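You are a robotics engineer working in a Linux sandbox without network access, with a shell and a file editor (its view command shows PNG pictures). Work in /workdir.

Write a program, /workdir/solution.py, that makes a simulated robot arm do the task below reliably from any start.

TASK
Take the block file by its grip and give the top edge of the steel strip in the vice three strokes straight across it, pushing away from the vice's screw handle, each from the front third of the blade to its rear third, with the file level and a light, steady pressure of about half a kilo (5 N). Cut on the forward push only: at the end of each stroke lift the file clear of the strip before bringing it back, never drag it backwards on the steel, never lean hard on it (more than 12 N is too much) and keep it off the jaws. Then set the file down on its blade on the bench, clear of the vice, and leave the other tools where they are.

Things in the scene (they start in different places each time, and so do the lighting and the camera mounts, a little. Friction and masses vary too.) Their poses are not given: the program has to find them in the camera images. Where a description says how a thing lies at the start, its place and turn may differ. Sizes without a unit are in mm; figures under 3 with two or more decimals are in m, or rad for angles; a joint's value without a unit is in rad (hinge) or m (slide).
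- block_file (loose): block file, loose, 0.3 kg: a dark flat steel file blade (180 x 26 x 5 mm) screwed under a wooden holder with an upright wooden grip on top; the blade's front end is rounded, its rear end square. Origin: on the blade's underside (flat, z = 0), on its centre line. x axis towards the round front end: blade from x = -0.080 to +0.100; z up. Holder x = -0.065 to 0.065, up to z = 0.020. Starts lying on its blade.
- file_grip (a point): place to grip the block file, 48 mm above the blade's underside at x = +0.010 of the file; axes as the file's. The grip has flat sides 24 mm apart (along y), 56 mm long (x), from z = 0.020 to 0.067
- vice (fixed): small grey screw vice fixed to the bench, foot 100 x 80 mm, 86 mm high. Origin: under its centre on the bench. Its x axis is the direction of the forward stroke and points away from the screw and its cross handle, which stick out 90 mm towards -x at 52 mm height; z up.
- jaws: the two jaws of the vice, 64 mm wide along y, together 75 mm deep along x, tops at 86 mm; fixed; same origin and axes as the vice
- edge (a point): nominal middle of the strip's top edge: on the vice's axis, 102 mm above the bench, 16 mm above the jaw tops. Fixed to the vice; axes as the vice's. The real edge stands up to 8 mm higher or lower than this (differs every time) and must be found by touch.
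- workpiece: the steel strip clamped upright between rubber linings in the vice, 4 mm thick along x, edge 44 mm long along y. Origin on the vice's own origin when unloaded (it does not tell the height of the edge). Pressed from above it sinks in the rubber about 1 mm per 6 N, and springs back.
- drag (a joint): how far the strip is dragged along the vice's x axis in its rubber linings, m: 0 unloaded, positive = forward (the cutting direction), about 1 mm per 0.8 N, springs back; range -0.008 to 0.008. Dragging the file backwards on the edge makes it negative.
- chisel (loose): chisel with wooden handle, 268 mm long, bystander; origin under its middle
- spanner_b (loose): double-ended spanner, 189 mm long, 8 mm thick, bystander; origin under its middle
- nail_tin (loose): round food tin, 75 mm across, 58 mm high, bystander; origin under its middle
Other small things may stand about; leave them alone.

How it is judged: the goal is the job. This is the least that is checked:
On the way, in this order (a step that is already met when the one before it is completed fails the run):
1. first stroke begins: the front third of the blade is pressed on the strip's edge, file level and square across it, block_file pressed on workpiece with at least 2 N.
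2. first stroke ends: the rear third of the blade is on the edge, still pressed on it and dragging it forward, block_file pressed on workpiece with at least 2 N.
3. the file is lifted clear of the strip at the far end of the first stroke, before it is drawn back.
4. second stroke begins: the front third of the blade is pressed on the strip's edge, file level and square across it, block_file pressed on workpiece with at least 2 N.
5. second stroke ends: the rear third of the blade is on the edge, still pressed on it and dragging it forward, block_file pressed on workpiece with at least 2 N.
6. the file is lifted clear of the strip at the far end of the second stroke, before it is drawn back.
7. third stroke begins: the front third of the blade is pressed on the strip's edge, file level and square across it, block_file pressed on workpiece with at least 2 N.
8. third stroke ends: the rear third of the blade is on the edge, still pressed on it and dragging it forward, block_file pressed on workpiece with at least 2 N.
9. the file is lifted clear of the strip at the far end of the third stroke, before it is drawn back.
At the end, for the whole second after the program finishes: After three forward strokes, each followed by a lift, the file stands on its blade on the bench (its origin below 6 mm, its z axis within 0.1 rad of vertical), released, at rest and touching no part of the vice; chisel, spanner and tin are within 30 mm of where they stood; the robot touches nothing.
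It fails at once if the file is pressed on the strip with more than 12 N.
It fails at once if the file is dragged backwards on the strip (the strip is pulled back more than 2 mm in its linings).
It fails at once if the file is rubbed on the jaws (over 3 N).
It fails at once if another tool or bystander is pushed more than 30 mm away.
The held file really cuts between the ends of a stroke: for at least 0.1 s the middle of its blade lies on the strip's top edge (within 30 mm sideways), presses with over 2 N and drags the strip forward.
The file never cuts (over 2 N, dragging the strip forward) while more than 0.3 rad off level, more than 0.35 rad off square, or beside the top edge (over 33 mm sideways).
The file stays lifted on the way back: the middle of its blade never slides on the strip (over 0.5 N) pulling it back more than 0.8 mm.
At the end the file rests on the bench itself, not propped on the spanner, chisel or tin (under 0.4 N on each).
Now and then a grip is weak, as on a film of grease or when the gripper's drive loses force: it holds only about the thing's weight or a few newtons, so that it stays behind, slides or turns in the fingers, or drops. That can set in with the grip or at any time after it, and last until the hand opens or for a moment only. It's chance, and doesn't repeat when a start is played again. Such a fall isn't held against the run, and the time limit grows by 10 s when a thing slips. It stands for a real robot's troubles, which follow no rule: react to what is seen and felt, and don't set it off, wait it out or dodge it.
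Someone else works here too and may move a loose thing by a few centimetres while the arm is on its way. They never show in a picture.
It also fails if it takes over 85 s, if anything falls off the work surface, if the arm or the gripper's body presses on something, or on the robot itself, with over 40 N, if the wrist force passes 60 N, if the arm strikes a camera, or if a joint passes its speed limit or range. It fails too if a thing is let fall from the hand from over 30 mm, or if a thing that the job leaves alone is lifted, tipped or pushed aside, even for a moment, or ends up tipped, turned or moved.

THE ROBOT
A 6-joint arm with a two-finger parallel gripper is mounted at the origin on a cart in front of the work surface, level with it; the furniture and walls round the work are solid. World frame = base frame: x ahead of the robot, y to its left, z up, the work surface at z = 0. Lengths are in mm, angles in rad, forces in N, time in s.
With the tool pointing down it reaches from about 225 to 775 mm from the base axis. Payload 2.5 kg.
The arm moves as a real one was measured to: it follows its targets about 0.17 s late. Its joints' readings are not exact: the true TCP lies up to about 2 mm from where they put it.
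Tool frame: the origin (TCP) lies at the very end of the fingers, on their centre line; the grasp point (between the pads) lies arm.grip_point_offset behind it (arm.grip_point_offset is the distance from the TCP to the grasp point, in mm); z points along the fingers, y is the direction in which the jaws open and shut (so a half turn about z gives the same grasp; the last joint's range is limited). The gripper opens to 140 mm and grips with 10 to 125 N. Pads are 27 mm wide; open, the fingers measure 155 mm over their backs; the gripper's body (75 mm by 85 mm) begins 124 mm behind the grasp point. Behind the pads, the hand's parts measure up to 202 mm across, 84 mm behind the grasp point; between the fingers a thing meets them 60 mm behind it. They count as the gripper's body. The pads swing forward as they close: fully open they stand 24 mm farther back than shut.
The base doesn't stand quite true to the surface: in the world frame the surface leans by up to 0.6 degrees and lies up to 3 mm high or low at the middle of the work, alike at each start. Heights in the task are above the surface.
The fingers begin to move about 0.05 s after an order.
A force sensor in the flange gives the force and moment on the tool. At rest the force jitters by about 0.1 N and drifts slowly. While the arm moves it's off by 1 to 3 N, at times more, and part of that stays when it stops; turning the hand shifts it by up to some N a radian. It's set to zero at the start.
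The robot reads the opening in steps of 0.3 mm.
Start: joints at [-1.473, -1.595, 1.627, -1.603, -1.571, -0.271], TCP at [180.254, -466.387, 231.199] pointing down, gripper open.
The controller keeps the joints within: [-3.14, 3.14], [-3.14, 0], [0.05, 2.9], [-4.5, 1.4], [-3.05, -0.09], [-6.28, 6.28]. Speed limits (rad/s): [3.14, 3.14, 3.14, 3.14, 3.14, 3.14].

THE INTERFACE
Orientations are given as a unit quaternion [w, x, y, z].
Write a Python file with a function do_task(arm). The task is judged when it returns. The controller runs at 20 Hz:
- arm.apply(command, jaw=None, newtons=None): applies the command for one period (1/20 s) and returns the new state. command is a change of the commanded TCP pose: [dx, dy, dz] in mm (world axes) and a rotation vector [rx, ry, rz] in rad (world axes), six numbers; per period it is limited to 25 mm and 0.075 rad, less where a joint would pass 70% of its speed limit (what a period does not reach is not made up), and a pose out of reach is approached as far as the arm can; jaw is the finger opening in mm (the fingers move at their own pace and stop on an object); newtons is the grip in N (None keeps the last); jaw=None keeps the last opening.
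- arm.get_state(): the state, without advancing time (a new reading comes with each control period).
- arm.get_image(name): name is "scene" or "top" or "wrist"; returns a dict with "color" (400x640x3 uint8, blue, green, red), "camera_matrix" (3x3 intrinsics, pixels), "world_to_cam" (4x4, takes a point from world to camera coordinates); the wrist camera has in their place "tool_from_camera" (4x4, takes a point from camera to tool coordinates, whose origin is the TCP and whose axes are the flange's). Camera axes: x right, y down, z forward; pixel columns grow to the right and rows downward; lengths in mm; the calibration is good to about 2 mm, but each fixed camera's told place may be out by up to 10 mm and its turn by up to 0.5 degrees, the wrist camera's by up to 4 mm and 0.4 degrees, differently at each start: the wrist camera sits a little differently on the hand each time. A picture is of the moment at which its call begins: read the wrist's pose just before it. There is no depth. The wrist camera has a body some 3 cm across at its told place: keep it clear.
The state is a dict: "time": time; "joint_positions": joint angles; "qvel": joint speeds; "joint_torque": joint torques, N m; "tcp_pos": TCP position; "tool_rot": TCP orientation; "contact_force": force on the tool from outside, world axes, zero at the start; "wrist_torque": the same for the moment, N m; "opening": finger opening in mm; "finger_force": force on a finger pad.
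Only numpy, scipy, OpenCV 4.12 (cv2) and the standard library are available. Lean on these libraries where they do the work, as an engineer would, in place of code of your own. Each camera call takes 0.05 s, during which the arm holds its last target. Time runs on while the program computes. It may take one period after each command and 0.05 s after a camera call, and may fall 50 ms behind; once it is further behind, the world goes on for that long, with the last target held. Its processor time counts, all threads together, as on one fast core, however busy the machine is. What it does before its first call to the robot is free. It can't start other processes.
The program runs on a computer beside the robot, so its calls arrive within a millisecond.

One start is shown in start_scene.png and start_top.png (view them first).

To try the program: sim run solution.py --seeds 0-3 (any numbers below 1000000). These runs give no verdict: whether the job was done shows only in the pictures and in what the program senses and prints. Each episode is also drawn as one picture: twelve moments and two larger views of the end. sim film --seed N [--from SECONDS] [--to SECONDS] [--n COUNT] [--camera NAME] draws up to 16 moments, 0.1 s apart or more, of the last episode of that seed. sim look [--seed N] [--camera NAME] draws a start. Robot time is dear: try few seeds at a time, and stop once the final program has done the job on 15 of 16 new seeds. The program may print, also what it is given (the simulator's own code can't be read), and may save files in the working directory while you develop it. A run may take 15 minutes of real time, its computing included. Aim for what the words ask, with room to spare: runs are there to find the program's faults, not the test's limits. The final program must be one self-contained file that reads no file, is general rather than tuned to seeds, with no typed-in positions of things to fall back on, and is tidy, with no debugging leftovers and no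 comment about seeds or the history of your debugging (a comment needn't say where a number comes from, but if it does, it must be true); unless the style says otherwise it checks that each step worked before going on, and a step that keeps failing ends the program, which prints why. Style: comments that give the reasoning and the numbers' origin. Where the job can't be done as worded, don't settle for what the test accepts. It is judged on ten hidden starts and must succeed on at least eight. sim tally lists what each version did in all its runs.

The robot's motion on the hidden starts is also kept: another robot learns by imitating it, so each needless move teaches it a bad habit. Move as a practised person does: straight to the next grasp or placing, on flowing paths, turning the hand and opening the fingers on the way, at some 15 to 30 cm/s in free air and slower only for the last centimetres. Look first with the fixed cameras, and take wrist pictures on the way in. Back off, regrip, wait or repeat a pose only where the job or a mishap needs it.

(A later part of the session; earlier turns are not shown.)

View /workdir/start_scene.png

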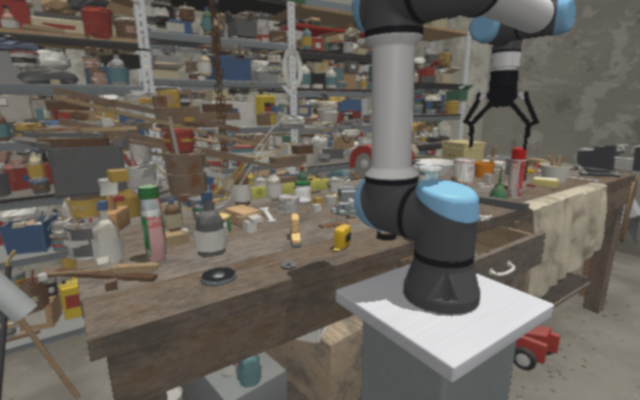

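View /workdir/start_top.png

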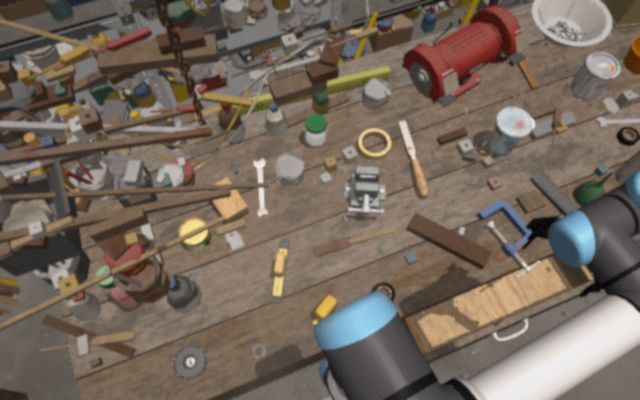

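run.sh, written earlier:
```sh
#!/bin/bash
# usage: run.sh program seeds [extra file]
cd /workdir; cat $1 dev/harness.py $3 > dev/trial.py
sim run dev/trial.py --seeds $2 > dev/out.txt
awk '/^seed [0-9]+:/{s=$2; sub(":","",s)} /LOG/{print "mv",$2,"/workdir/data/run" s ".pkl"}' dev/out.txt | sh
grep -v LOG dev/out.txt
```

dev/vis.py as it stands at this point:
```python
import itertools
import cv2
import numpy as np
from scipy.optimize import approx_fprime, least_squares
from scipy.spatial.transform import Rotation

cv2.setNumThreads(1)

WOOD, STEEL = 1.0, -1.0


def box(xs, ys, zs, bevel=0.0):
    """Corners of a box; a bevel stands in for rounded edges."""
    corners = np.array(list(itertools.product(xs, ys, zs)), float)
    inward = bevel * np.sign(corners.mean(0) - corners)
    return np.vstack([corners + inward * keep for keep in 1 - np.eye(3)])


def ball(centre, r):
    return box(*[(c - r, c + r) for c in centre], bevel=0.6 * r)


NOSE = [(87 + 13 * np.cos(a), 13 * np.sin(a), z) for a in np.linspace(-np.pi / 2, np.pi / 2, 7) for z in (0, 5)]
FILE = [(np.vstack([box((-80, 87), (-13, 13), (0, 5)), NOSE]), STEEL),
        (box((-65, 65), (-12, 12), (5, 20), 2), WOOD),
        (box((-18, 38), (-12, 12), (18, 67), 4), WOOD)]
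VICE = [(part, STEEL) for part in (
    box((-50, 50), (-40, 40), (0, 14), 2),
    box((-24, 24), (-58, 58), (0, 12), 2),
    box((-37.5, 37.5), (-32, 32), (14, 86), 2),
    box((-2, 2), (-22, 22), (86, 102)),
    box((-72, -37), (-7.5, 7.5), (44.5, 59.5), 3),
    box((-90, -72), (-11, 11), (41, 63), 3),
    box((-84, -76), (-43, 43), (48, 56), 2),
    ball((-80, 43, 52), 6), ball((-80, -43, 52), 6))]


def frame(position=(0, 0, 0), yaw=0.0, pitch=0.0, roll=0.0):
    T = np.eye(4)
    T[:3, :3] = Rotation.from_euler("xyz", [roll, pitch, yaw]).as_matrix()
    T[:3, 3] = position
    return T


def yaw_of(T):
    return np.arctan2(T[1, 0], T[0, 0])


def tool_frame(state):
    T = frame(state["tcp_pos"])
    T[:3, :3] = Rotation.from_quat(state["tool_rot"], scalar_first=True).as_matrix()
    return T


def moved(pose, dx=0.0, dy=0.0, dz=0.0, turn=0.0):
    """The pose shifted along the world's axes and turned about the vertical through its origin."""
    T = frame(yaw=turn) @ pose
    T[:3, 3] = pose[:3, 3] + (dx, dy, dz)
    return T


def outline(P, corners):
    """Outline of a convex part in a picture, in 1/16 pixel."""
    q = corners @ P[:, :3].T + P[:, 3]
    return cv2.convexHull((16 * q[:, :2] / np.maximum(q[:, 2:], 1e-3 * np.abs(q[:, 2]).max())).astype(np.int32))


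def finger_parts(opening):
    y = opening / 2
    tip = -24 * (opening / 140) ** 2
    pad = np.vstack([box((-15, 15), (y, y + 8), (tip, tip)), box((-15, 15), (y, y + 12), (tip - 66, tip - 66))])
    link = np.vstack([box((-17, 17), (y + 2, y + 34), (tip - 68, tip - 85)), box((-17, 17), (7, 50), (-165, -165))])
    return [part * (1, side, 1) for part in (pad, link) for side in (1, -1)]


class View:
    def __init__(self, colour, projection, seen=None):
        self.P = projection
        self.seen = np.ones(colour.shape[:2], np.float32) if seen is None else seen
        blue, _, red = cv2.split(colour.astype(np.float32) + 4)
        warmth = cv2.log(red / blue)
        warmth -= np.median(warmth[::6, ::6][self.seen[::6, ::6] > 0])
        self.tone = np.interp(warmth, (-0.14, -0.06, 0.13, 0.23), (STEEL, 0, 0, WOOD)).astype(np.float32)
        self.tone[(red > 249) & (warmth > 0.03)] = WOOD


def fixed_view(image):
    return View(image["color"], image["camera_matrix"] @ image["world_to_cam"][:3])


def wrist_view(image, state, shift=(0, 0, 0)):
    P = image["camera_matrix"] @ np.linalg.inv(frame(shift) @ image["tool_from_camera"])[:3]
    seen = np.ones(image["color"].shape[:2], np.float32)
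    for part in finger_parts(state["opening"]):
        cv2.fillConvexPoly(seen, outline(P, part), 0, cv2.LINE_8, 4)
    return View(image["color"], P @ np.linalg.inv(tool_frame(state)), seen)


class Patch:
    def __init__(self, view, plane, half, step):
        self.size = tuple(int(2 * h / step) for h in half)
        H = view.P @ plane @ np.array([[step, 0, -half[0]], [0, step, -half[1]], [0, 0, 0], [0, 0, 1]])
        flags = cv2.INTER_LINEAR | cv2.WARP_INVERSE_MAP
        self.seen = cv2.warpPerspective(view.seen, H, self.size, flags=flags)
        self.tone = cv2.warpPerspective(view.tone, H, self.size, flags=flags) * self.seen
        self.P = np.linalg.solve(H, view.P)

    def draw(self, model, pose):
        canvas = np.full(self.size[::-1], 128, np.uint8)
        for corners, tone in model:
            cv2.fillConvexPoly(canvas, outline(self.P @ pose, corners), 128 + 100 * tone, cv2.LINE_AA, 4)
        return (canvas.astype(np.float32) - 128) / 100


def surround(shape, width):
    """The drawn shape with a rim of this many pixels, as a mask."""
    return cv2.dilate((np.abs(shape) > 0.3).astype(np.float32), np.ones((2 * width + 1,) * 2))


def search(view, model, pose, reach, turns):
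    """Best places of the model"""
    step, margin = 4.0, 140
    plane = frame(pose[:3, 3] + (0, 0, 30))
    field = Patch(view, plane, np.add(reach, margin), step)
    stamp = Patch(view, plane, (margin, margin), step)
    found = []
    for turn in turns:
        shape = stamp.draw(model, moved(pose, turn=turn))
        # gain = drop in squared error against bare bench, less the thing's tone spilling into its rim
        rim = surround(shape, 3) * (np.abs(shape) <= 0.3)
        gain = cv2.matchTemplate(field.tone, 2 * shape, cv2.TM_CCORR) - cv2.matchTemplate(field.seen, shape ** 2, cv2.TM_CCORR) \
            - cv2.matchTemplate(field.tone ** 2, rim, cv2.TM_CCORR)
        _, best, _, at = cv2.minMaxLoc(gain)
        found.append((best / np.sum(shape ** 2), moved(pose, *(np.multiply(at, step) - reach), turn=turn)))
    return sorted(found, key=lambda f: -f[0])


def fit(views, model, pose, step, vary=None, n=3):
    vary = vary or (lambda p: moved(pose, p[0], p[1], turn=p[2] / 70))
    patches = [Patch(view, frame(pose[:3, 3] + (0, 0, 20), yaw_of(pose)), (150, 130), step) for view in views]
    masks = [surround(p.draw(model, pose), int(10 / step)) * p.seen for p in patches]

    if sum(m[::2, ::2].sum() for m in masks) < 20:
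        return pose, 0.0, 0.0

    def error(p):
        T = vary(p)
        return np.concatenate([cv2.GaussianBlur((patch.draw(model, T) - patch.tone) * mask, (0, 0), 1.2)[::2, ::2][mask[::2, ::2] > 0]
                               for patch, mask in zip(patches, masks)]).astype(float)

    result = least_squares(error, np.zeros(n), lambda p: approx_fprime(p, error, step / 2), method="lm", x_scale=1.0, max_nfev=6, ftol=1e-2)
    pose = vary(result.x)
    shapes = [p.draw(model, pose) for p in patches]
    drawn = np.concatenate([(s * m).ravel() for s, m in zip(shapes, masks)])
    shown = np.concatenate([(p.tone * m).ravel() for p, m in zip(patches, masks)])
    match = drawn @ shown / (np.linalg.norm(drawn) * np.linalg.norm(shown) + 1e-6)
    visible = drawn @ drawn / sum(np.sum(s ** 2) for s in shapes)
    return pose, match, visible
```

```bash
cd /workdir; cat > solution.py <<'E'
"""Give the strip in the vice three strokes with the block file, then put the file back.

The top camera finds the file and the vice, and wrist pictures taken on the way refine both. The height
of the edge is found by touch and followed by force. A grip that weakens or slips is put down and taken
afresh; a file that falls is looked for, stood up if need be, and picked up again.

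Lengths are in mm, angles in rad, forces in N. A pose is a 4x4 matrix.
"""
import itertools
from collections import deque

import cv2
import numpy as np
from scipy.interpolate import CubicHermiteSpline, PchipInterpolator
from scipy.optimize import approx_fprime, least_squares
from scipy.spatial.transform import Rotation

cv2.setNumThreads(1)  # the processor time of all threads counts, so more of them gain nothing
inv = np.linalg.inv

# From the task's description.
PERIOD = 0.05
STROKES = 3
PRESSURE = 5.0
GRIP_POINT = np.array([10.0, 0.0, 48.0])  # in the file's frame
EDGE_HEIGHT = 102.0
# The edge stands up to 8 mm off; the bench's lean and the arm's error add about 4 mm, an unseen slip 2 mm.
EDGE_DOUBT = 14.0
# Where the strip lies under the blade: mid front third (40..100) to mid rear third (-80..-20). The
# friction takes the strip some 4 mm along, which the second figure makes up for.
STROKE_FROM, STROKE_TO = 70.0, -54.0

# Measured on the strip: its 6 N/mm in series with the give of the pads, and the arm's own sag under load.
STIFFNESS = 4.5
SAG = 0.035  # mm/N

STROKE_SPEED = 70.0  # slow enough for the force loop, which acts through the arm's 0.17 s lag
TOUCH_SPEED = 8.0  # the lag lets the arm run on about 1 mm after contact: 5 N on the strip
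GRIP_FORCE = 80.0  # the pads must resist the strip's force on a 60 mm lever
OPENING = 70.0  # 23 mm of room on each side of the grip
HOVER = 100.0  # fingertips 33 mm above the grip
CRUISE = 135.0  # blade 25 mm above the highest edge
LIFT = 16.0  # blade above the edge on the way back
MAX_MISHAPS = 6

UP = np.array([0, 0, 1.0, 0, 0])


class Mishap(Exception):
    """Something went wrong that putting the file down, or looking for it again, can mend."""


class Failure(Exception):
    """The job cannot go on."""


# ---------------------------------------------------------------------------------------------- geometry

def frame(position=(0, 0, 0), yaw=0.0, pitch=0.0, roll=0.0):
    pose = np.eye(4)
    pose[:3, :3] = Rotation.from_euler("xyz", [roll, pitch, yaw]).as_matrix()
    pose[:3, 3] = position
    return pose


def moved(pose, dx=0.0, dy=0.0, dz=0.0, turn=0.0):
    """The pose shifted along the world's axes and turned about the vertical through its origin."""
    result = frame(yaw=turn) @ pose
    result[:3, 3] = pose[:3, 3] + (dx, dy, dz)
    return result


def yaw_of(pose):
    return np.arctan2(pose[1, 0], pose[0, 0])


def wrap(angle):
    return (angle + np.pi) % (2 * np.pi) - np.pi


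def tool_frame(state):
    pose = frame(state["tcp_pos"])
    pose[:3, :3] = Rotation.from_quat(state["tool_rot"], scalar_first=True).as_matrix()
    return pose


def hand_frame(state):
    """The tool frame turned over, so that its z points up like the file's when the fingers point down."""
    return tool_frame(state) @ frame(roll=np.pi)


def box(xs, ys, zs, bevel=0.0):
    """Corners of a box; the bevel stands in for rounded edges."""
    corners = np.array(list(itertools.product(xs, ys, zs)), float)
    inward = bevel * np.sign(corners.mean(0) - corners)
    return np.vstack([corners + inward * axes for axes in 1 - np.eye(3)])


# Models are lists of convex parts with the tone they show. The sizes come from the task's description,
# except the vice's lugs, screw and handle and the holder's width, which were measured in wrist pictures.
WOOD, STEEL = 1.0, -1.0
NOSE = [(87 + 13 * np.sin(a), 13 * np.cos(a), z) for a in np.linspace(0, np.pi, 7) for z in (0, 5)]
BLADE = np.vstack([box((-80, 87), (-13, 13), (0, 5)), NOSE])
FILE = [(BLADE, STEEL),
        (box((-65, 65), (-12, 12), (5, 20), 2), WOOD),  # holder
        (box((-18, 38), (-12, 12), (18, 67), 4), WOOD)]  # grip
VICE = [(part, STEEL) for part in (
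    box((-50, 50), (-40, 40), (0, 14), 2),  # foot
    box((-24, 24), (-58, 58), (0, 12), 2),  # lugs
    box((-37.5, 37.5), (-32, 32), (14, 86), 2),  # jaws
    box((-2, 2), (-22, 22), (86, 102)),  # strip
    box((-72, -37), (-7.5, 7.5), (44.5, 59.5), 3),  # screw
    box((-90, -72), (-11, 11), (41, 63), 3),  # hub
    box((-84, -76), (-43, 43), (48, 56), 2),  # handle and its two knobs
    box((-86, -74), (37, 49), (46, 58), 3.5),
    box((-86, -74), (-49, -37), (46, 58), 3.5))]
STANDING = [frame()]
ON_ITS_SIDE = [frame((0, 0, 13), roll=side * np.pi / 2) for side in (1, -1)]


def finger_parts(opening):
    """Pads and links in the tool frame, sized to cover them in the wrist picture."""
    y = opening / 2
    tip = -24 * (opening / 140) ** 2  # the pads swing back 24 mm as they open
    pad = np.vstack([box((-15, 15), (y - 1, y + 8), [tip]), box((-15, 15), (y - 1, y + 12), [tip - 66])])
    link = np.vstack([box((-17, 17), (y + 1, y + 34), (tip - 68, tip - 85)), box((-17, 17), (5, 54), [-165])])
    return [part * (1, side, 1) for part in (pad, link) for side in (1, -1)]


# ------------------------------------------------------------------------------------------------ vision

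def outline(projection, corners):
    """Outline of a convex part in a picture, in sixteenths of a pixel."""
    points = corners @ projection[:, :3].T + projection[:, 3]
    return cv2.convexHull((16 * points[:, :2] / points[:, 2:]).astype(np.int32))


class View:
    """A picture reduced to tones: WOOD, STEEL or 0 for the bench.

    The tone comes from the ratio of red to blue, which shadows leave unchanged. Taking it relative to the
    picture's median, which is the bench, also removes the colour of the light.
    """

    def __init__(self, colour, projection, seen):
        self.projection, self.seen = projection, seen
        blue, _, red = cv2.split(colour.astype(np.float32) + 4)  # the offset tames noise in dark pixels
        warmth = cv2.log(red / blue)
        warmth -= np.median(warmth[::6, ::6][seen[::6, ::6] > 0])
        # Measured: steel lies near -0.2, the planks between -0.06 and 0.13, the file's wood near 0.3.
        self.tone = np.interp(warmth, (-0.14, -0.06, 0.13, 0.23), (STEEL, 0, 0, WOOD)).astype(np.float32)
        self.tone[(red > 249) & (warmth > 0.03)] = WOOD  # brightly lit wood clips in red


class Patch:
    """Part of a view warped onto a level plane, on which a model can be drawn for comparison."""

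    def __init__(self, view, plane, half_size, step):
        self.size = tuple(int(2 * half / step) for half in half_size)
        grid = np.array([[step, 0, -half_size[0]], [0, step, -half_size[1]], [0, 0, 0], [0, 0, 1]])
        homography = view.projection @ plane @ grid
        flags = cv2.INTER_LINEAR | cv2.WARP_INVERSE_MAP
        self.seen = cv2.warpPerspective(view.seen, homography, self.size, flags=flags)
        self.tone = cv2.warpPerspective(view.tone, homography, self.size, flags=flags) * self.seen
        self.projection = np.linalg.solve(homography, view.projection)

    def draw(self, model, pose):
        canvas = np.full(self.size[::-1], 128, np.uint8)  # OpenCV smooths edges on 8-bit pictures only
        for corners, tone in model:
            cv2.fillConvexPoly(canvas, outline(self.projection @ pose, corners), 128 + 100 * tone, cv2.LINE_AA, 4)
        return (canvas.astype(np.float32) - 128) / 100


def surround(shape, rim):
    """Mask of a drawn shape widened by so many pixels."""
    return cv2.dilate((np.abs(shape) > 0.3).astype(np.float32), np.ones((2 * rim + 1, 2 * rim + 1)))


def search(view, model, pose, reach, turns):
    """For each turn, the model's likeliest pose within reach (x, y) of the given one; best first."""
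    step, half = 4.0, 140.0  # either model fits in 140 mm round its origin, perspective included
    plane = frame(pose[:3, 3] + (0, 0, 30))
    field, stamp = Patch(view, plane, np.add(reach, half), step), Patch(view, plane, (half, half), step)
    found = []
    for turn in turns:
        shape = stamp.draw(model, moved(pose, turn=turn))
        rim = surround(shape, 3) * (np.abs(shape) <= 0.3)
        # How much better than bare bench the model explains the picture. Tones in the rim count against
        # it, or any large thing of the right colour would do.
        gain = (cv2.matchTemplate(field.tone, 2 * shape, cv2.TM_CCORR)
                - cv2.matchTemplate(field.seen, shape ** 2, cv2.TM_CCORR)
                - cv2.matchTemplate(field.tone ** 2, rim, cv2.TM_CCORR))
        _, best, _, at = cv2.minMaxLoc(gain)
        found.append((best / np.sum(shape ** 2), moved(pose, *(np.multiply(at, step) - reach), turn=turn)))
    return [pose for _, pose in sorted(found, key=lambda item: -item[0])]


def fit(view, model, pose_of, start, step):
    """Adjust the parameters (in mm) of pose_of until the drawn model agrees with the view.

    Returns them, the correlation of model and picture, and the share of the model that is in sight.
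    """
    pose = pose_of(start)
    patch = Patch(view, frame(pose[:3, 3] + (0, 0, 20), yaw_of(pose)), (150, 130), step)
    mask = surround(patch.draw(model, pose), int(10 / step)) * patch.seen
    samples = mask[::2, ::2] > 0
    if samples.sum() < 20:
        return start, 0.0, 0.0

    def error(change):
        difference = (patch.draw(model, pose_of(start + change)) - patch.tone) * mask
        return cv2.GaussianBlur(difference, (0, 0), 1.2)[::2, ::2][samples].astype(float)

    result = start + least_squares(error, np.zeros(len(start)), lambda p: approx_fprime(p, error, step / 2),
                                   method="lm", x_scale=1.0, max_nfev=6, ftol=1e-2).x
    shape = patch.draw(model, pose_of(result))
    drawn, shown = shape * mask, patch.tone * mask
    match = np.sum(drawn * shown) / (np.linalg.norm(drawn) * np.linalg.norm(shown) + 1e-6)
    return result, match, np.sum(drawn ** 2) / (np.sum(shape ** 2) + 1e-6)


LEVER = 70.0  # angles are fitted as travel at this distance, so that all parameters weigh alike


def refine(view, model, pose):
    """Fit place and turn on the bench, coarse then fine. Returns pose, correlation and share in sight."""
    def pose_of(p):
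        return moved(pose, p[0], p[1], turn=p[2] / LEVER)

    coarse, _, _ = fit(view, model, pose_of, np.zeros(3), 4.0)
    fine, match, in_sight = fit(view, model, pose_of, coarse, 1.5)
    return pose_of(fine), match, in_sight


def locate(view, model, postures, centre, reach):
    """The pose of a thing that may lie at any turn within reach of the centre, or None."""
    fits = []
    for posture in postures:
        guesses = search(view, model, moved(posture, *centre), reach, np.radians(np.arange(0, 360, 10)))
        fits += [refine(view, model, guess) for guess in guesses[:5]]
    # The file looks much the same end for end, so the reversed pose must have been tried too.
    best = max(fits, key=lambda item: item[1] * (item[2] > 0.6))[0]
    fits.append(refine(view, model, moved(best, turn=np.pi)))
    pose, match, in_sight = max(fits, key=lambda item: item[1] * (item[2] > 0.6))
    # Measured: true poses correlate above 0.9, the likest other thing (the chisel) 0.75.
    return pose if match > 0.82 and in_sight > 0.6 else None


# ------------------------------------------------------------------------------------------------ motion

class Hand:
    """Moves the arm. A target is (x, y, z, yaw, pitch) of the hand frame: the jaws' axis stays level."""

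    def __init__(self, arm):
        self.arm = arm
        self.state = arm.get_state()
        self.target = np.r_[self.state["tcp_pos"], yaw_of(hand_frame(self.state)), 0.0]
        self.velocity = np.zeros(5)
        self.jaw = None
        self.forces = deque([0.0] * 4, maxlen=12)  # the latest vertical readings
        self.looked = self.time

    @property
    def time(self):
        return self.state["time"]

    @property
    def height(self):
        return self.state["tcp_pos"][2]

    @property
    def force(self):
        return self.state["contact_force"][2]

    def target_for(self, pose):
        """The target for a hand pose, turning the short way unless the last joint would near its end."""
        yaw = self.target[3] + wrap(np.arctan2(-pose[0, 1], pose[1, 1]) - self.target[3])
        twist = yaw - np.arctan2(pose[1, 3], pose[0, 3])
        if abs(twist) > 5.4:
            yaw -= 2 * np.pi * np.sign(twist)
        return np.r_[pose[:3, 3], yaw, np.arctan2(-pose[2, 0], pose[2, 2])]

    def step(self, goal=None):
        """One period towards the goal."""
        change = np.zeros(5) if goal is None else goal - self.target
        # The controller drops what exceeds 25 mm, 0.075 rad or 0.11 rad of a joint, and self.target would
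        # go wrong. The last joint is the busiest: it makes the turn and undoes the swing of the base.
        last_joint = abs(change[3]) + np.linalg.norm(change[:2]) / np.linalg.norm(self.target[:2])
        change = change / max(1, np.linalg.norm(change[:3]) / 24, np.linalg.norm(change[3:]) / 0.07, last_joint / 0.1)
        before, after = (Rotation.from_euler("yz", [t[4], t[3]]) for t in (self.target, self.target + change))
        self.state = self.arm.apply(np.r_[change[:3], (after * before.inv()).as_rotvec()], self.jaw, GRIP_FORCE)
        self.target = self.target + change
        self.velocity = (self.velocity + change / PERIOD) / 2
        self.forces.append(self.force)

    def set_jaw(self, opening, done):
        """Work the fingers until done(state); False if that takes over a second."""
        self.jaw = opening
        for _ in range(20):
            self.step()
            if done(self.state):
                return True
        return False

    def top_view(self):
        image = self.arm.get_image("top")
        seen = np.ones(image["color"].shape[:2], np.float32)
        return View(image["color"], image["camera_matrix"] @ image["world_to_cam"][:3], seen)

    def wrist_view(self):
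        """A wrist picture with the fingers masked out; its .hand is the hand's pose at that moment."""
        state = self.arm.get_state()
        image = self.arm.get_image("wrist")
        self.state = self.arm.get_state()
        self.looked = self.time
        from_tool = image["camera_matrix"] @ inv(image["tool_from_camera"])[:3]
        seen = np.ones(image["color"].shape[:2], np.float32)
        for part in finger_parts(state["opening"]):
            cv2.fillConvexPoly(seen, outline(from_tool, part), 0, cv2.LINE_8, 4)
        view = View(image["color"], from_tool @ inv(tool_frame(state)), seen)
        view.hand = hand_frame(state)
        return view

    def picture_due(self):
        """A picture stalls the target for a period, so take them less often at speed."""
        return self.time - self.looked > (0.37 if np.linalg.norm(self.velocity[:3]) > 130 else 0.22)

    def move(self, knots, speeds, aim=None, feel=None, look=None):
        """Follow one smooth path through the knots, at a mean speed for each leg (peaks are half more).

        feel() is called every period and look(view) with each picture. aim() gives the latest idea of the
        last knot, and the path is bent towards it.
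        """
        self.state = self.arm.get_state()
        points = np.array([self.target, *knots])
        legs = np.diff(points, axis=0)
        durations = np.maximum(np.linalg.norm(legs[:, :3], axis=1) / speeds, np.linalg.norm(legs[:, 3:], axis=1) / 0.85)
        times = np.r_[0, np.cumsum(np.maximum(durations, 0.2))]
        slopes = PchipInterpolator(times, points)(times, 1)  # these slopes never overshoot a knot
        slopes[0], slopes[-1] = self.velocity, 0
        path = CubicHermiteSpline(times, points, slopes)
        clock, then, bend = 0.0, self.time - PERIOD, np.zeros(5)
        while True:
            lacking = aim() - points[-1] - bend if aim else np.zeros(5)
            miss = np.linalg.norm(lacking[:3]) + LEVER * np.linalg.norm(lacking[3:])
            if clock >= times[-1] and miss < 1:
                break
            bend += 0.25 * lacking
            # If the goal jumps on the last leg, line up with it again before going on.
            pace = np.clip(2 - miss / 8, 0, 1) if clock >= times[-2] else 1
            clock, then = clock + pace * (self.time - then), self.time
            picture = look and self.picture_due()
            # The target stands for two periods when a picture follows, so it is set half a period ahead.
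            self.step(path(min(clock + (PERIOD / 2 if picture else 0), times[-1])) + bend)
            if feel:
                feel()
            if picture:
                look(self.wrist_view())

    def touch_down(self, window, feel=None, look=None):
        """Lower the hand until it meets something; window() gives the hand heights between which it should.

        Returns the sensor's reading just before the contact, or None if nothing was met. That reading is
        the zero from then on, since the sensor's offset changes with every move.
        """
        felt, zero = 0, 0.0
        while felt < 2:  # twice in a row, since a single reading may be noise
            highest, lowest = window()
            above = self.target[2] - highest
            if not felt:
                zero = np.median(list(self.forces)[:-3])
            felt = felt + 1 if self.force - zero > (1.5 if above < 3 else 3.5) else 0
            goal = self.target.copy()
            if felt:
                goal[2] = self.height - 0.2  # take back the target's lead over the lagging arm
            elif self.target[2] < lowest:
                return None
            else:
                speed = np.clip(4 * above, TOUCH_SPEED, max(TOUCH_SPEED, 25 - self.velocity[2]))
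                goal[2] -= PERIOD * min(speed, 150)
            self.step(goal)
            if feel:
                feel()
            if look and self.picture_due() and self.force - zero < 1:
                look(self.wrist_view())
        return zero


# --------------------------------------------------------------------------------------------------- job

class Job:
    def __init__(self, arm):
        self.hand = Hand(arm)
        self.rest = self.hand.target.copy()  # the arm starts where it hides nothing from the top camera
        self.pad_depth = arm.grip_point_offset
        self.file = self.vice = None  # poses on the bench; the file's is None while it is not known
        self.home = None  # where the file was first picked up, and so a place known to be clear
        self.file_seen = -np.inf
        self.vice_doubt = np.inf
        self.grasp = None  # the file's pose in the hand frame when the fingers closed
        self.slip = np.zeros(4)  # since then: along, across, up, and pitch times LEVER
        self.slip_bias = np.zeros(4)
        self.misfits = 0
        self.edge, self.edge_doubt = EDGE_HEIGHT, EDGE_DOUBT
        self.slope = 0.0  # how much the hand must rise per mm of stroke
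        self.strokes = 0

    def run(self):
        self.survey()
        for _ in range(MAX_MISHAPS + 1):
            try:
                if self.grasp is not None:
                    self.put_down()
                if self.file is None:
                    self.find_file()
                if self.file[2, 2] < 0.5:
                    self.stand_up()
                self.pick_up()
                if self.strokes < STROKES:
                    self.file_strip()
                self.put_down()
                self.withdraw()
                return
            except Mishap as mishap:
                print(f"{self.hand.time:.1f} s, after {self.strokes} strokes: {mishap}")
        if self.grasp is not None:
            self.put_down()
            self.withdraw()
        raise Failure("too many mishaps")

    # Looking.

    def survey(self):
        """Search the bench within the arm's reach in the top picture."""
        view = self.hand.top_view()
        area = (500, 0), (260, 440)
        if self.vice is None:
            self.vice = locate(view, VICE, STANDING, *area)
        self.file = locate(view, FILE, STANDING if self.home is None else STANDING + ON_ITS_SIDE, *area)
        if self.vice is None or self.file is None:
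            raise Failure(f"the top camera does not show the {'vice' if self.vice is None else 'file'}")

    def find_file(self):
        """After a fall: look down from above the spot, or failing that clear the top camera's view."""
        hand = self.hand
        hand.jaw = 140
        above = np.r_[hand.target[:2], max(hand.target[2] + 40, 230), hand.target[3], 0]
        hand.move([above], [130])
        self.file = locate(hand.wrist_view(), FILE, STANDING + ON_ITS_SIDE, above[:2], (220, 220))
        if self.file is None:
            hand.move([self.rest], [200])
            self.survey()

    def watch_vice(self, view):
        """Keep the estimate from the steepest, fullest view: there an error in height shifts it least."""
        camera = -np.linalg.solve(view.projection[:, :3], view.projection[:, 3])
        distance = 100 + np.linalg.norm(camera[:2] - self.vice[:2, 3])
        if distance < self.vice_doubt:
            pose, match, in_sight = refine(view, VICE, self.vice)
            if match > 0.92 and in_sight > 0.6 and distance / in_sight ** 2 < self.vice_doubt:
                self.vice, self.vice_doubt = pose, distance / in_sight ** 2

    def watch_file(self, view):
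        """Track the file on the bench, allowing for someone having moved it since the last picture."""
        guess = search(view, FILE, self.file, (72, 72), np.linspace(-0.6, 0.6, 7))[0]
        pose, match, in_sight = refine(view, FILE, guess)
        if match > 0.82 and in_sight > 0.55:
            self.file, self.file_seen = pose, self.hand.time

    # Holding.

    def held(self, slip):
        """The file's pose in the hand frame after a slip between the pads."""
        return self.grasp @ frame(GRIP_POINT + slip[:3], pitch=slip[3] / LEVER) @ frame(-GRIP_POINT)

    def holding(self, pose):
        """The target that brings the held file to this pose."""
        return self.hand.target_for(pose @ inv(self.held(self.slip)))

    def measure_slip(self, view):
        """The slip that the picture shows, or None if the file is not where the fingers could hold it."""
        slip = self.slip + self.slip_bias
        for step in (3.0, 1.0):
            slip, match, _ = fit(view, FILE, lambda p: view.hand @ self.held(p), slip, step)
        return (slip - self.slip_bias) * (1, 0, 1, 1) if match > 0.7 else None

    def track_slip(self, view):
        slip = self.measure_slip(view)
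        self.misfits = self.misfits + 1 if slip is None else 0
        # What lies behind the file sways the fit by up to 2 mm, so smaller changes are not believed.
        if slip is not None and np.abs(slip - self.slip).max() > 2.8:
            self.slip = slip
            self.edge_doubt = max(self.edge_doubt, 7.0)

    def watch_grip(self, view):
        self.track_slip(view)
        # A small slip is allowed for. Beyond this the pads hold too little of the grip, or it keeps going.
        if self.misfits > 1 or np.linalg.norm(self.slip[:3]) > 9 or abs(self.slip[3]) / LEVER > 0.09:
            raise Mishap("the file has slipped in the fingers")

    def feel_held(self):
        if self.hand.state["opening"] < 14:  # the grip is 24 mm thick
            self.file = self.grasp = None
            raise Mishap("the file is out of the fingers")

    def feel_grip(self):
        self.feel_held()
        if self.hand.state["finger_force"] < 0.75 * GRIP_FORCE:
            raise Mishap("the grip has gone weak")

    def reach_for(self, grasp_pose, opening):
        """Bring the open fingers to grasp_pose(), which follows the file, and close them."""
        hand = self.hand
        hand.jaw = opening

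        def aim():
            return hand.target_for(grasp_pose())

        def look(view):
            self.watch_vice(view)
            self.watch_file(view)
            if hand.target[2] < HOVER and hand.time - self.file_seen > 1:
                self.file = None
                raise Mishap("the wrist camera does not show the file where it was expected")

        zero = np.median(hand.forces)

        def feel():
            if hand.force - zero > 12:  # well above the sensor's error in motion
                hand.velocity[:] = 0
                hand.step(hand.target + UP * (hand.height + 5 - hand.target[2]))
                self.file = None
                raise Mishap("the fingers met something on the way down")

        goal = aim()
        over = goal + UP * (HOVER - goal[2])
        if np.linalg.norm((goal - hand.target)[:2]) < 20 and abs(goal[3] - hand.target[3]) < 0.3:
            hand.move([goal], [60], aim, feel, look)  # a regrip: the fingers are round the grip already
        elif hand.target[2] < HOVER - 5:
            hand.move([hand.target + UP * (HOVER - hand.target[2]), over, goal], [120, 150, 85], aim, feel, look)
        else:
            hand.move([over, goal], [200, 85], aim, feel, look)
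        # The arm settles while the fingers travel.
        hand.set_jaw(0, lambda state: state["finger_force"] > 0.75 * GRIP_FORCE)
        hand.step()

    def nearer_way_round(self, pose):
        """Of a hand pose and its half turn, which grip alike, the one with less turning."""
        return min((frame(), frame(yaw=np.pi)),
                   key=lambda half: abs(self.hand.target_for(pose @ half)[3] - self.hand.target[3]))

    def pick_up(self):
        hand = self.hand
        on_file = frame(GRIP_POINT - (0, 0, self.pad_depth))
        on_file = on_file @ self.nearer_way_round(self.file @ on_file)
        self.reach_for(lambda: self.file @ on_file, OPENING)
        if not 18 < hand.state["opening"] < 29:
            self.file = None
            raise Mishap(f"the fingers closed to {hand.state['opening']:.0f} mm, not on the grip")
        if self.home is None:
            self.home = self.file
        self.grasp, self.slip, self.slip_bias, self.misfits = inv(on_file), np.zeros(4), np.zeros(4), 0
        self.edge_doubt, self.slope = max(self.edge_doubt, 7.0), 0.0
        # The file still stands on the bench, so what seems a slip now is the error of camera and model.
        view = hand.wrist_view()
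        for step in (3.0, 1.0):
            self.slip_bias, _, _ = fit(view, FILE, lambda p: view.hand @ self.held(p), self.slip_bias, step)

    def stand_up(self):
        """Take a file that lies on its side by the two ends of its grip, and roll it onto its blade.

        The quarter turn is shared: the hand leans 40 degrees one way before it and 50 the other way after.
        """
        hand = self.hand
        side = np.sign(self.file[2, 1])
        # Fingertips level with the grip's middle, 42 mm out from the blade: clear of bench and holder.
        on_file = frame((GRIP_POINT[0], 2 * side, 42), roll=-side * np.radians(50)) @ frame(yaw=np.pi / 2)
        on_file = on_file @ self.nearer_way_round(self.file @ on_file)
        self.reach_for(lambda: self.file @ on_file, 96)  # 20 mm of room at each end
        self.file = None  # should anything go wrong from here on, it has to be looked for again
        if not 48 < hand.state["opening"] < 62:
            raise Mishap("the fingers missed the fallen file")
        # Home is clear of everything; the file goes there whichever way round is less turning.
        lying = hand_frame(hand.state) @ inv(on_file)
        place = moved(self.home, turn=np.pi * (lying[:3, 0] @ self.home[:3, 0] < 0))
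        goal = hand.target_for(place @ on_file)
        self.carry(lambda: goal + 40 * UP, 0, 40)
        hand.touch_down(lambda: (goal[2] + 8, goal[2] - 8))
        hand.set_jaw(96, lambda state: state["opening"] > 85)
        self.file = place

    def carry(self, aim, blade_from, blade_to, feel=None, look=None):
        """Take the file from one blade height to aim() at another, in an arch that clears the vice."""
        hand = self.hand
        start, goal = hand.target, aim()
        way = goal - start

        def knot(share, blade):
            return start + share * way + UP * (blade - blade_from - share * (blade_to - blade_from))

        knots = [goal]
        if np.linalg.norm(way[:2]) + 100 * np.linalg.norm(way[3:]) > 30:
            # Below the height of the jaws the file goes almost straight up or down.
            knots = [knot(0.5, max(CRUISE, blade_from)), goal]
            if blade_to < 85:
                knots.insert(1, knot(0.94, 85))
            if blade_from < CRUISE - 10:
                knots.insert(0, knot(0.06, 85) if blade_from < 60 else knot(0.03, CRUISE - 10))
        hand.move(knots, [175] * (len(knots) - 1) + [130], aim, feel, look)

    def blade_height(self):
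        """Height of the held blade's lowest point, once the arm has caught up with its target."""
        target = self.hand.target
        pose = frame(target[:3], target[3], target[4]) @ self.held(self.slip)
        return np.min(BLADE @ pose[2, :3]) + pose[2, 3]

    def put_down(self):
        """Set the file on its blade at home and let go, however well it is held."""
        hand = self.hand
        height = np.clip(self.blade_height(), 0, 30)
        if np.linalg.norm((self.holding(self.home) - hand.target)[:2]) > 8:
            self.carry(lambda: self.holding(moved(self.home, dz=30)), self.blade_height(), 30,
                       self.feel_held, self.track_slip)

        def window():
            level = hand.target[2] - self.blade_height()
            return level + 4 + 0.3 * np.linalg.norm(self.slip), level - 5

        # With a weak grip the file gives way rather than pushing back, so feeling nothing is no fault:
        # the picture after letting go is the check.
        if height > 1:
            hand.touch_down(window, self.feel_held, self.track_slip)
        self.file, self.grasp = self.home, None
        hand.set_jaw(OPENING, lambda state: state["opening"] > 50)
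        self.check_standing()

    def check_standing(self):
        self.file_seen = -np.inf
        self.watch_file(self.hand.wrist_view())
        if self.hand.time - self.file_seen > 1:
            self.file = None
            raise Mishap("the file does not stand where it was let go")

    def withdraw(self):
        self.hand.move([self.hand.target + 80 * UP], [120])
        self.check_standing()

    # Filing.

    def on_strip(self, along, height):
        """The target that has the blade's point `along` over the strip, level and square, at this height."""
        return self.holding(self.vice @ frame((-along, 0, height)))

    def file_strip(self):
        hand = self.hand

        def look(view):
            self.watch_grip(view)
            self.watch_vice(view)

        self.feel_grip()
        self.carry(lambda: self.on_strip(STROKE_FROM, CRUISE - 8), 0, CRUISE - 8, self.feel_grip, look)
        for _ in range(STROKES + 2):
            try:
                self.stroke()
            except Mishap:
                hand.velocity[:] = 0
                hand.step(hand.target + 3 * UP)  # off the steel first, without drawing back
                raise
            # Ease off while still going forward, so that the strip springs back gently.
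            lift = [self.on_strip(STROKE_TO - 4, self.edge + self.rise(STROKE_TO) + LIFT)]
            if self.strokes == STROKES:
                hand.move([lift[0] + 6 * UP], [45], feel=self.feel_held)
                return
            back = [self.on_strip(0, self.edge + self.rise(0) + LIFT + 3), self.on_strip(STROKE_FROM, self.edge + 11)]
            hand.move(lift + back, [40, 130, 130], feel=self.feel_grip, look=self.watch_grip)
        raise Mishap("the strokes keep losing their pressure")

    def rise(self, along):
        return self.slope * (STROKE_FROM - along)

    def stroke(self):
        """Set the front of the blade on the edge and push it across at a steady pressure."""
        hand = self.hand

        def window():
            level = self.on_strip(STROKE_FROM, self.edge)[2]
            return level + self.edge_doubt, level - self.edge_doubt - 3

        zero = hand.touch_down(window, self.feel_grip, self.watch_grip)
        if zero is None:
            self.edge, self.edge_doubt = EDGE_HEIGHT, EDGE_DOUBT
            raise Mishap("the blade did not meet the strip")

        start = hand.target.copy()
        forward = np.r_[self.vice[:2, 0], 0, 0, 0]
        length = STROKE_FROM - STROKE_TO
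        # The controller estimates the hand height at which the blade would just touch, from the measured
        # height and force, and aims a fixed depth below it. Using the measured height keeps the arm's lag
        # out of the estimate. The slope is learned too: the blade is never quite parallel to the path.
        depth = PRESSURE * (1 / STIFFNESS + SAG)
        surface = first = hand.height + (hand.force - zero) / STIFFNESS
        slope, gone, ordered, speed = self.slope, 0.0, 0.0, 0.0
        pressures, deadline = [], hand.time + 2
        while ordered < length:
            pressure = hand.force - zero
            advance = forward[:3] @ (hand.state["tcp_pos"] - start[:3]) - gone
            gone += advance
            surface += slope * advance
            surprise = hand.height + pressure / STIFFNESS - surface
            surface += 0.3 * surprise
            slope += 0.0025 * surprise * advance  # near critical damping with the gain above, at stroke speed
            if speed or pressure > 0.75 * PRESSURE:
                if not speed:
                    first = surface
                pressures.append(pressure)
                speed = min(STROKE_SPEED, speed + 10, 30 + 3 * (length - ordered))  # ease in and out
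                ordered += speed * PERIOD
            elif hand.time > deadline:
                raise Mishap("the pressure does not build up")
            goal = start + ordered * forward
            goal[2] = surface + slope * (ordered - gone) - depth
            hand.step(goal)
            # A rear third that has been well on the edge counts, even if the last few mm are cut short.
            try:
                self.feel_grip()
                if hand.force - zero > 9.5:
                    raise Mishap("the pressure rose too high")
                if abs(surface - first) > 3 + 0.05 * gone:  # more than a level blade can account for
                    raise Mishap("the file gives way in the fingers")
            except Mishap:
                self.strokes += gone > length - 15 and self.was_steady(pressures)
                raise
        self.edge = first - self.on_strip(STROKE_FROM, 0)[2]
        self.edge_doubt, self.slope = 2.0, (surface - first) / gone
        steady = self.was_steady(pressures)
        self.strokes += steady
        print(f"{hand.time:.1f} s: stroke at {np.mean(pressures):.1f} N ({min(pressures):.1f} to {max(pressures):.1f}),"
              f" edge at {self.edge:.1f} mm" + ("" if steady else ", too light to count"))

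    @staticmethod
    def was_steady(pressures):
        """Whether the pressure, smoothed over three periods against noise, stayed above half of its due."""
        return bool(np.convolve(pressures, np.ones(3) / 3, "valid").min() > PRESSURE / 2)


def do_task(arm):
    try:
        Job(arm).run()
        print("Done: three strokes made, and the file stands on the bench.")
    except (Failure, Mishap) as reason:
        print(f"Stopped: {reason}")
E
dev/run.sh solution.py 0-3; python3 dev/plot.py 0,1
```

View /workdir/pics/a.png

```text
seed 0: ran (30.42 s, 0.32 s of it while the program computed)
  peaks (forces smoothed over 0.04 s; joint_speed as a share of its limit): {'wrist_N': 8.7, 'joint_speed': 0.36}
  printed:
    12.6 s: stroke at 4.7 N (3.9 to 5.6), edge at 104.7 mm
    17.5 s: stroke at 4.9 N (3.9 to 5.5), edge at 104.7 mm
    23.1 s: stroke at 4.9 N (3.9 to 6.0), edge at 102.2 mm
    Done: three strokes made, and the file stands on the bench.
seed 1: stopped at 46.53 s: the program stopped with an error, or used up its computing time (46.53 s, 0.18 s of it while the program computed)
  peaks (forces smoothed over 0.04 s; joint_speed as a share of its limit): {'wrist_N': 18.57, 'joint_speed': 0.57}
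  printed:
    Traceback (most recent call last):
      File "/workdir/dev/trial.py", line 770, in do_task
    OSError: [Errno 27] File too large
    6.8 s, after 0 strokes: the file has slipped in the fingers
    13.3 s, after 0 strokes: the file has slipped in the fingers
    20.3 s, after 0 strokes: the file has slipped in the fingers
    25.3 s, after 0 strokes: the grip has gone weak
    28.7 s, after 0 strokes: the file has slipped in the fingers
    35.3 s, after 0 strokes: the file has slipped in the fingers
    41.8 s, after 0 strokes: the file has slipped in the fingers
    Stopped: too many mishaps
seed 2: stopped at 25.32 s: the force at the wrist passed 60 N (25.32 s, 0.19 s of it while the program computed)
  peaks (forces smoothed over 0.04 s; joint_speed as a share of its limit): {'wrist_N': 61.04, 'joint_speed': 0.51}; upsets: ['block_file was moved 19 mm at 2.7 s']
  printed:
    6.1 s, after 0 strokes: the file has slipped in the fingers
    11.7 s, after 0 strokes: the file has slipped in the fingers
    17.6 s, after 0 strokes: the file has slipped in the fingers
    24.0 s, after 0 strokes: the file has slipped in the fingers
seed 3: stopped at 53.33 s: the program stopped with an error, or used up its computing time (53.33 s, 0.18 s of it while the program computed)
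  peaks (forces smoothed over 0.04 s; joint_speed as a share of its limit): {'wrist_N': 16.08, 'joint_speed': 0.58}; upsets: ['block_file was moved 25 mm at 2.5 s']
  printed:
    Traceback (most recent call last):
      File "/workdir/dev/trial.py", line 770, in do_task
    OSError: [Errno 27] File too large
    7.7 s, after 0 strokes: the file has slipped in the fingers
    15.4 s, after 0 strokes: the file has slipped in the fingers
    23.2 s, after 0 strokes: the file has slipped in the fingers
    32.3 s, after 0 strokes: the file has slipped in the fingers
    36.9 s, after 0 strokes: the grip has gone weak
    40.8 s, after 0 strokes: the file has slipped in the fingers
    48.0 s, after 0 strokes: the file has slipped in the fingers
    Stopped: too many mishaps
seed 0 drawn, picture: /workdir/pics/film_19_0.png
seed 1 drawn, picture: /workdir/pics/film_19_1.png
seed 2 drawn, picture: /workdir/pics/film_19_2.png
seed 3 drawn, picture: /workdir/pics/film_19_3.png
4 run
sh: line 2: syntax error near unexpected token `('
sh: line 2: `mv print('LOG',name) /workdir/data/run1.pkl'
Traceback (most recent call last):
  File "/workdir/dev/plot.py", line 19, in <module>
    cv2.imwrite('/workdir/pics/a.png',np.vstack([plot(s,*a) for s in sys.argv[1].split(',')]))
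                                                 ~~~~^^^^^^
  File "/workdir/dev/plot.py", line 3, in plot
    log,pics=pickle.load(open(f'/workdir/data/run{seed}.pkl','rb'))
                         ~~~~^^^^^^^^^^^^^^^^^^^^^^^^^^^^^^^^^^^^^
FileNotFoundError: [Errno 2] No such file or directory: '/workdir/data/run1.pkl'
```

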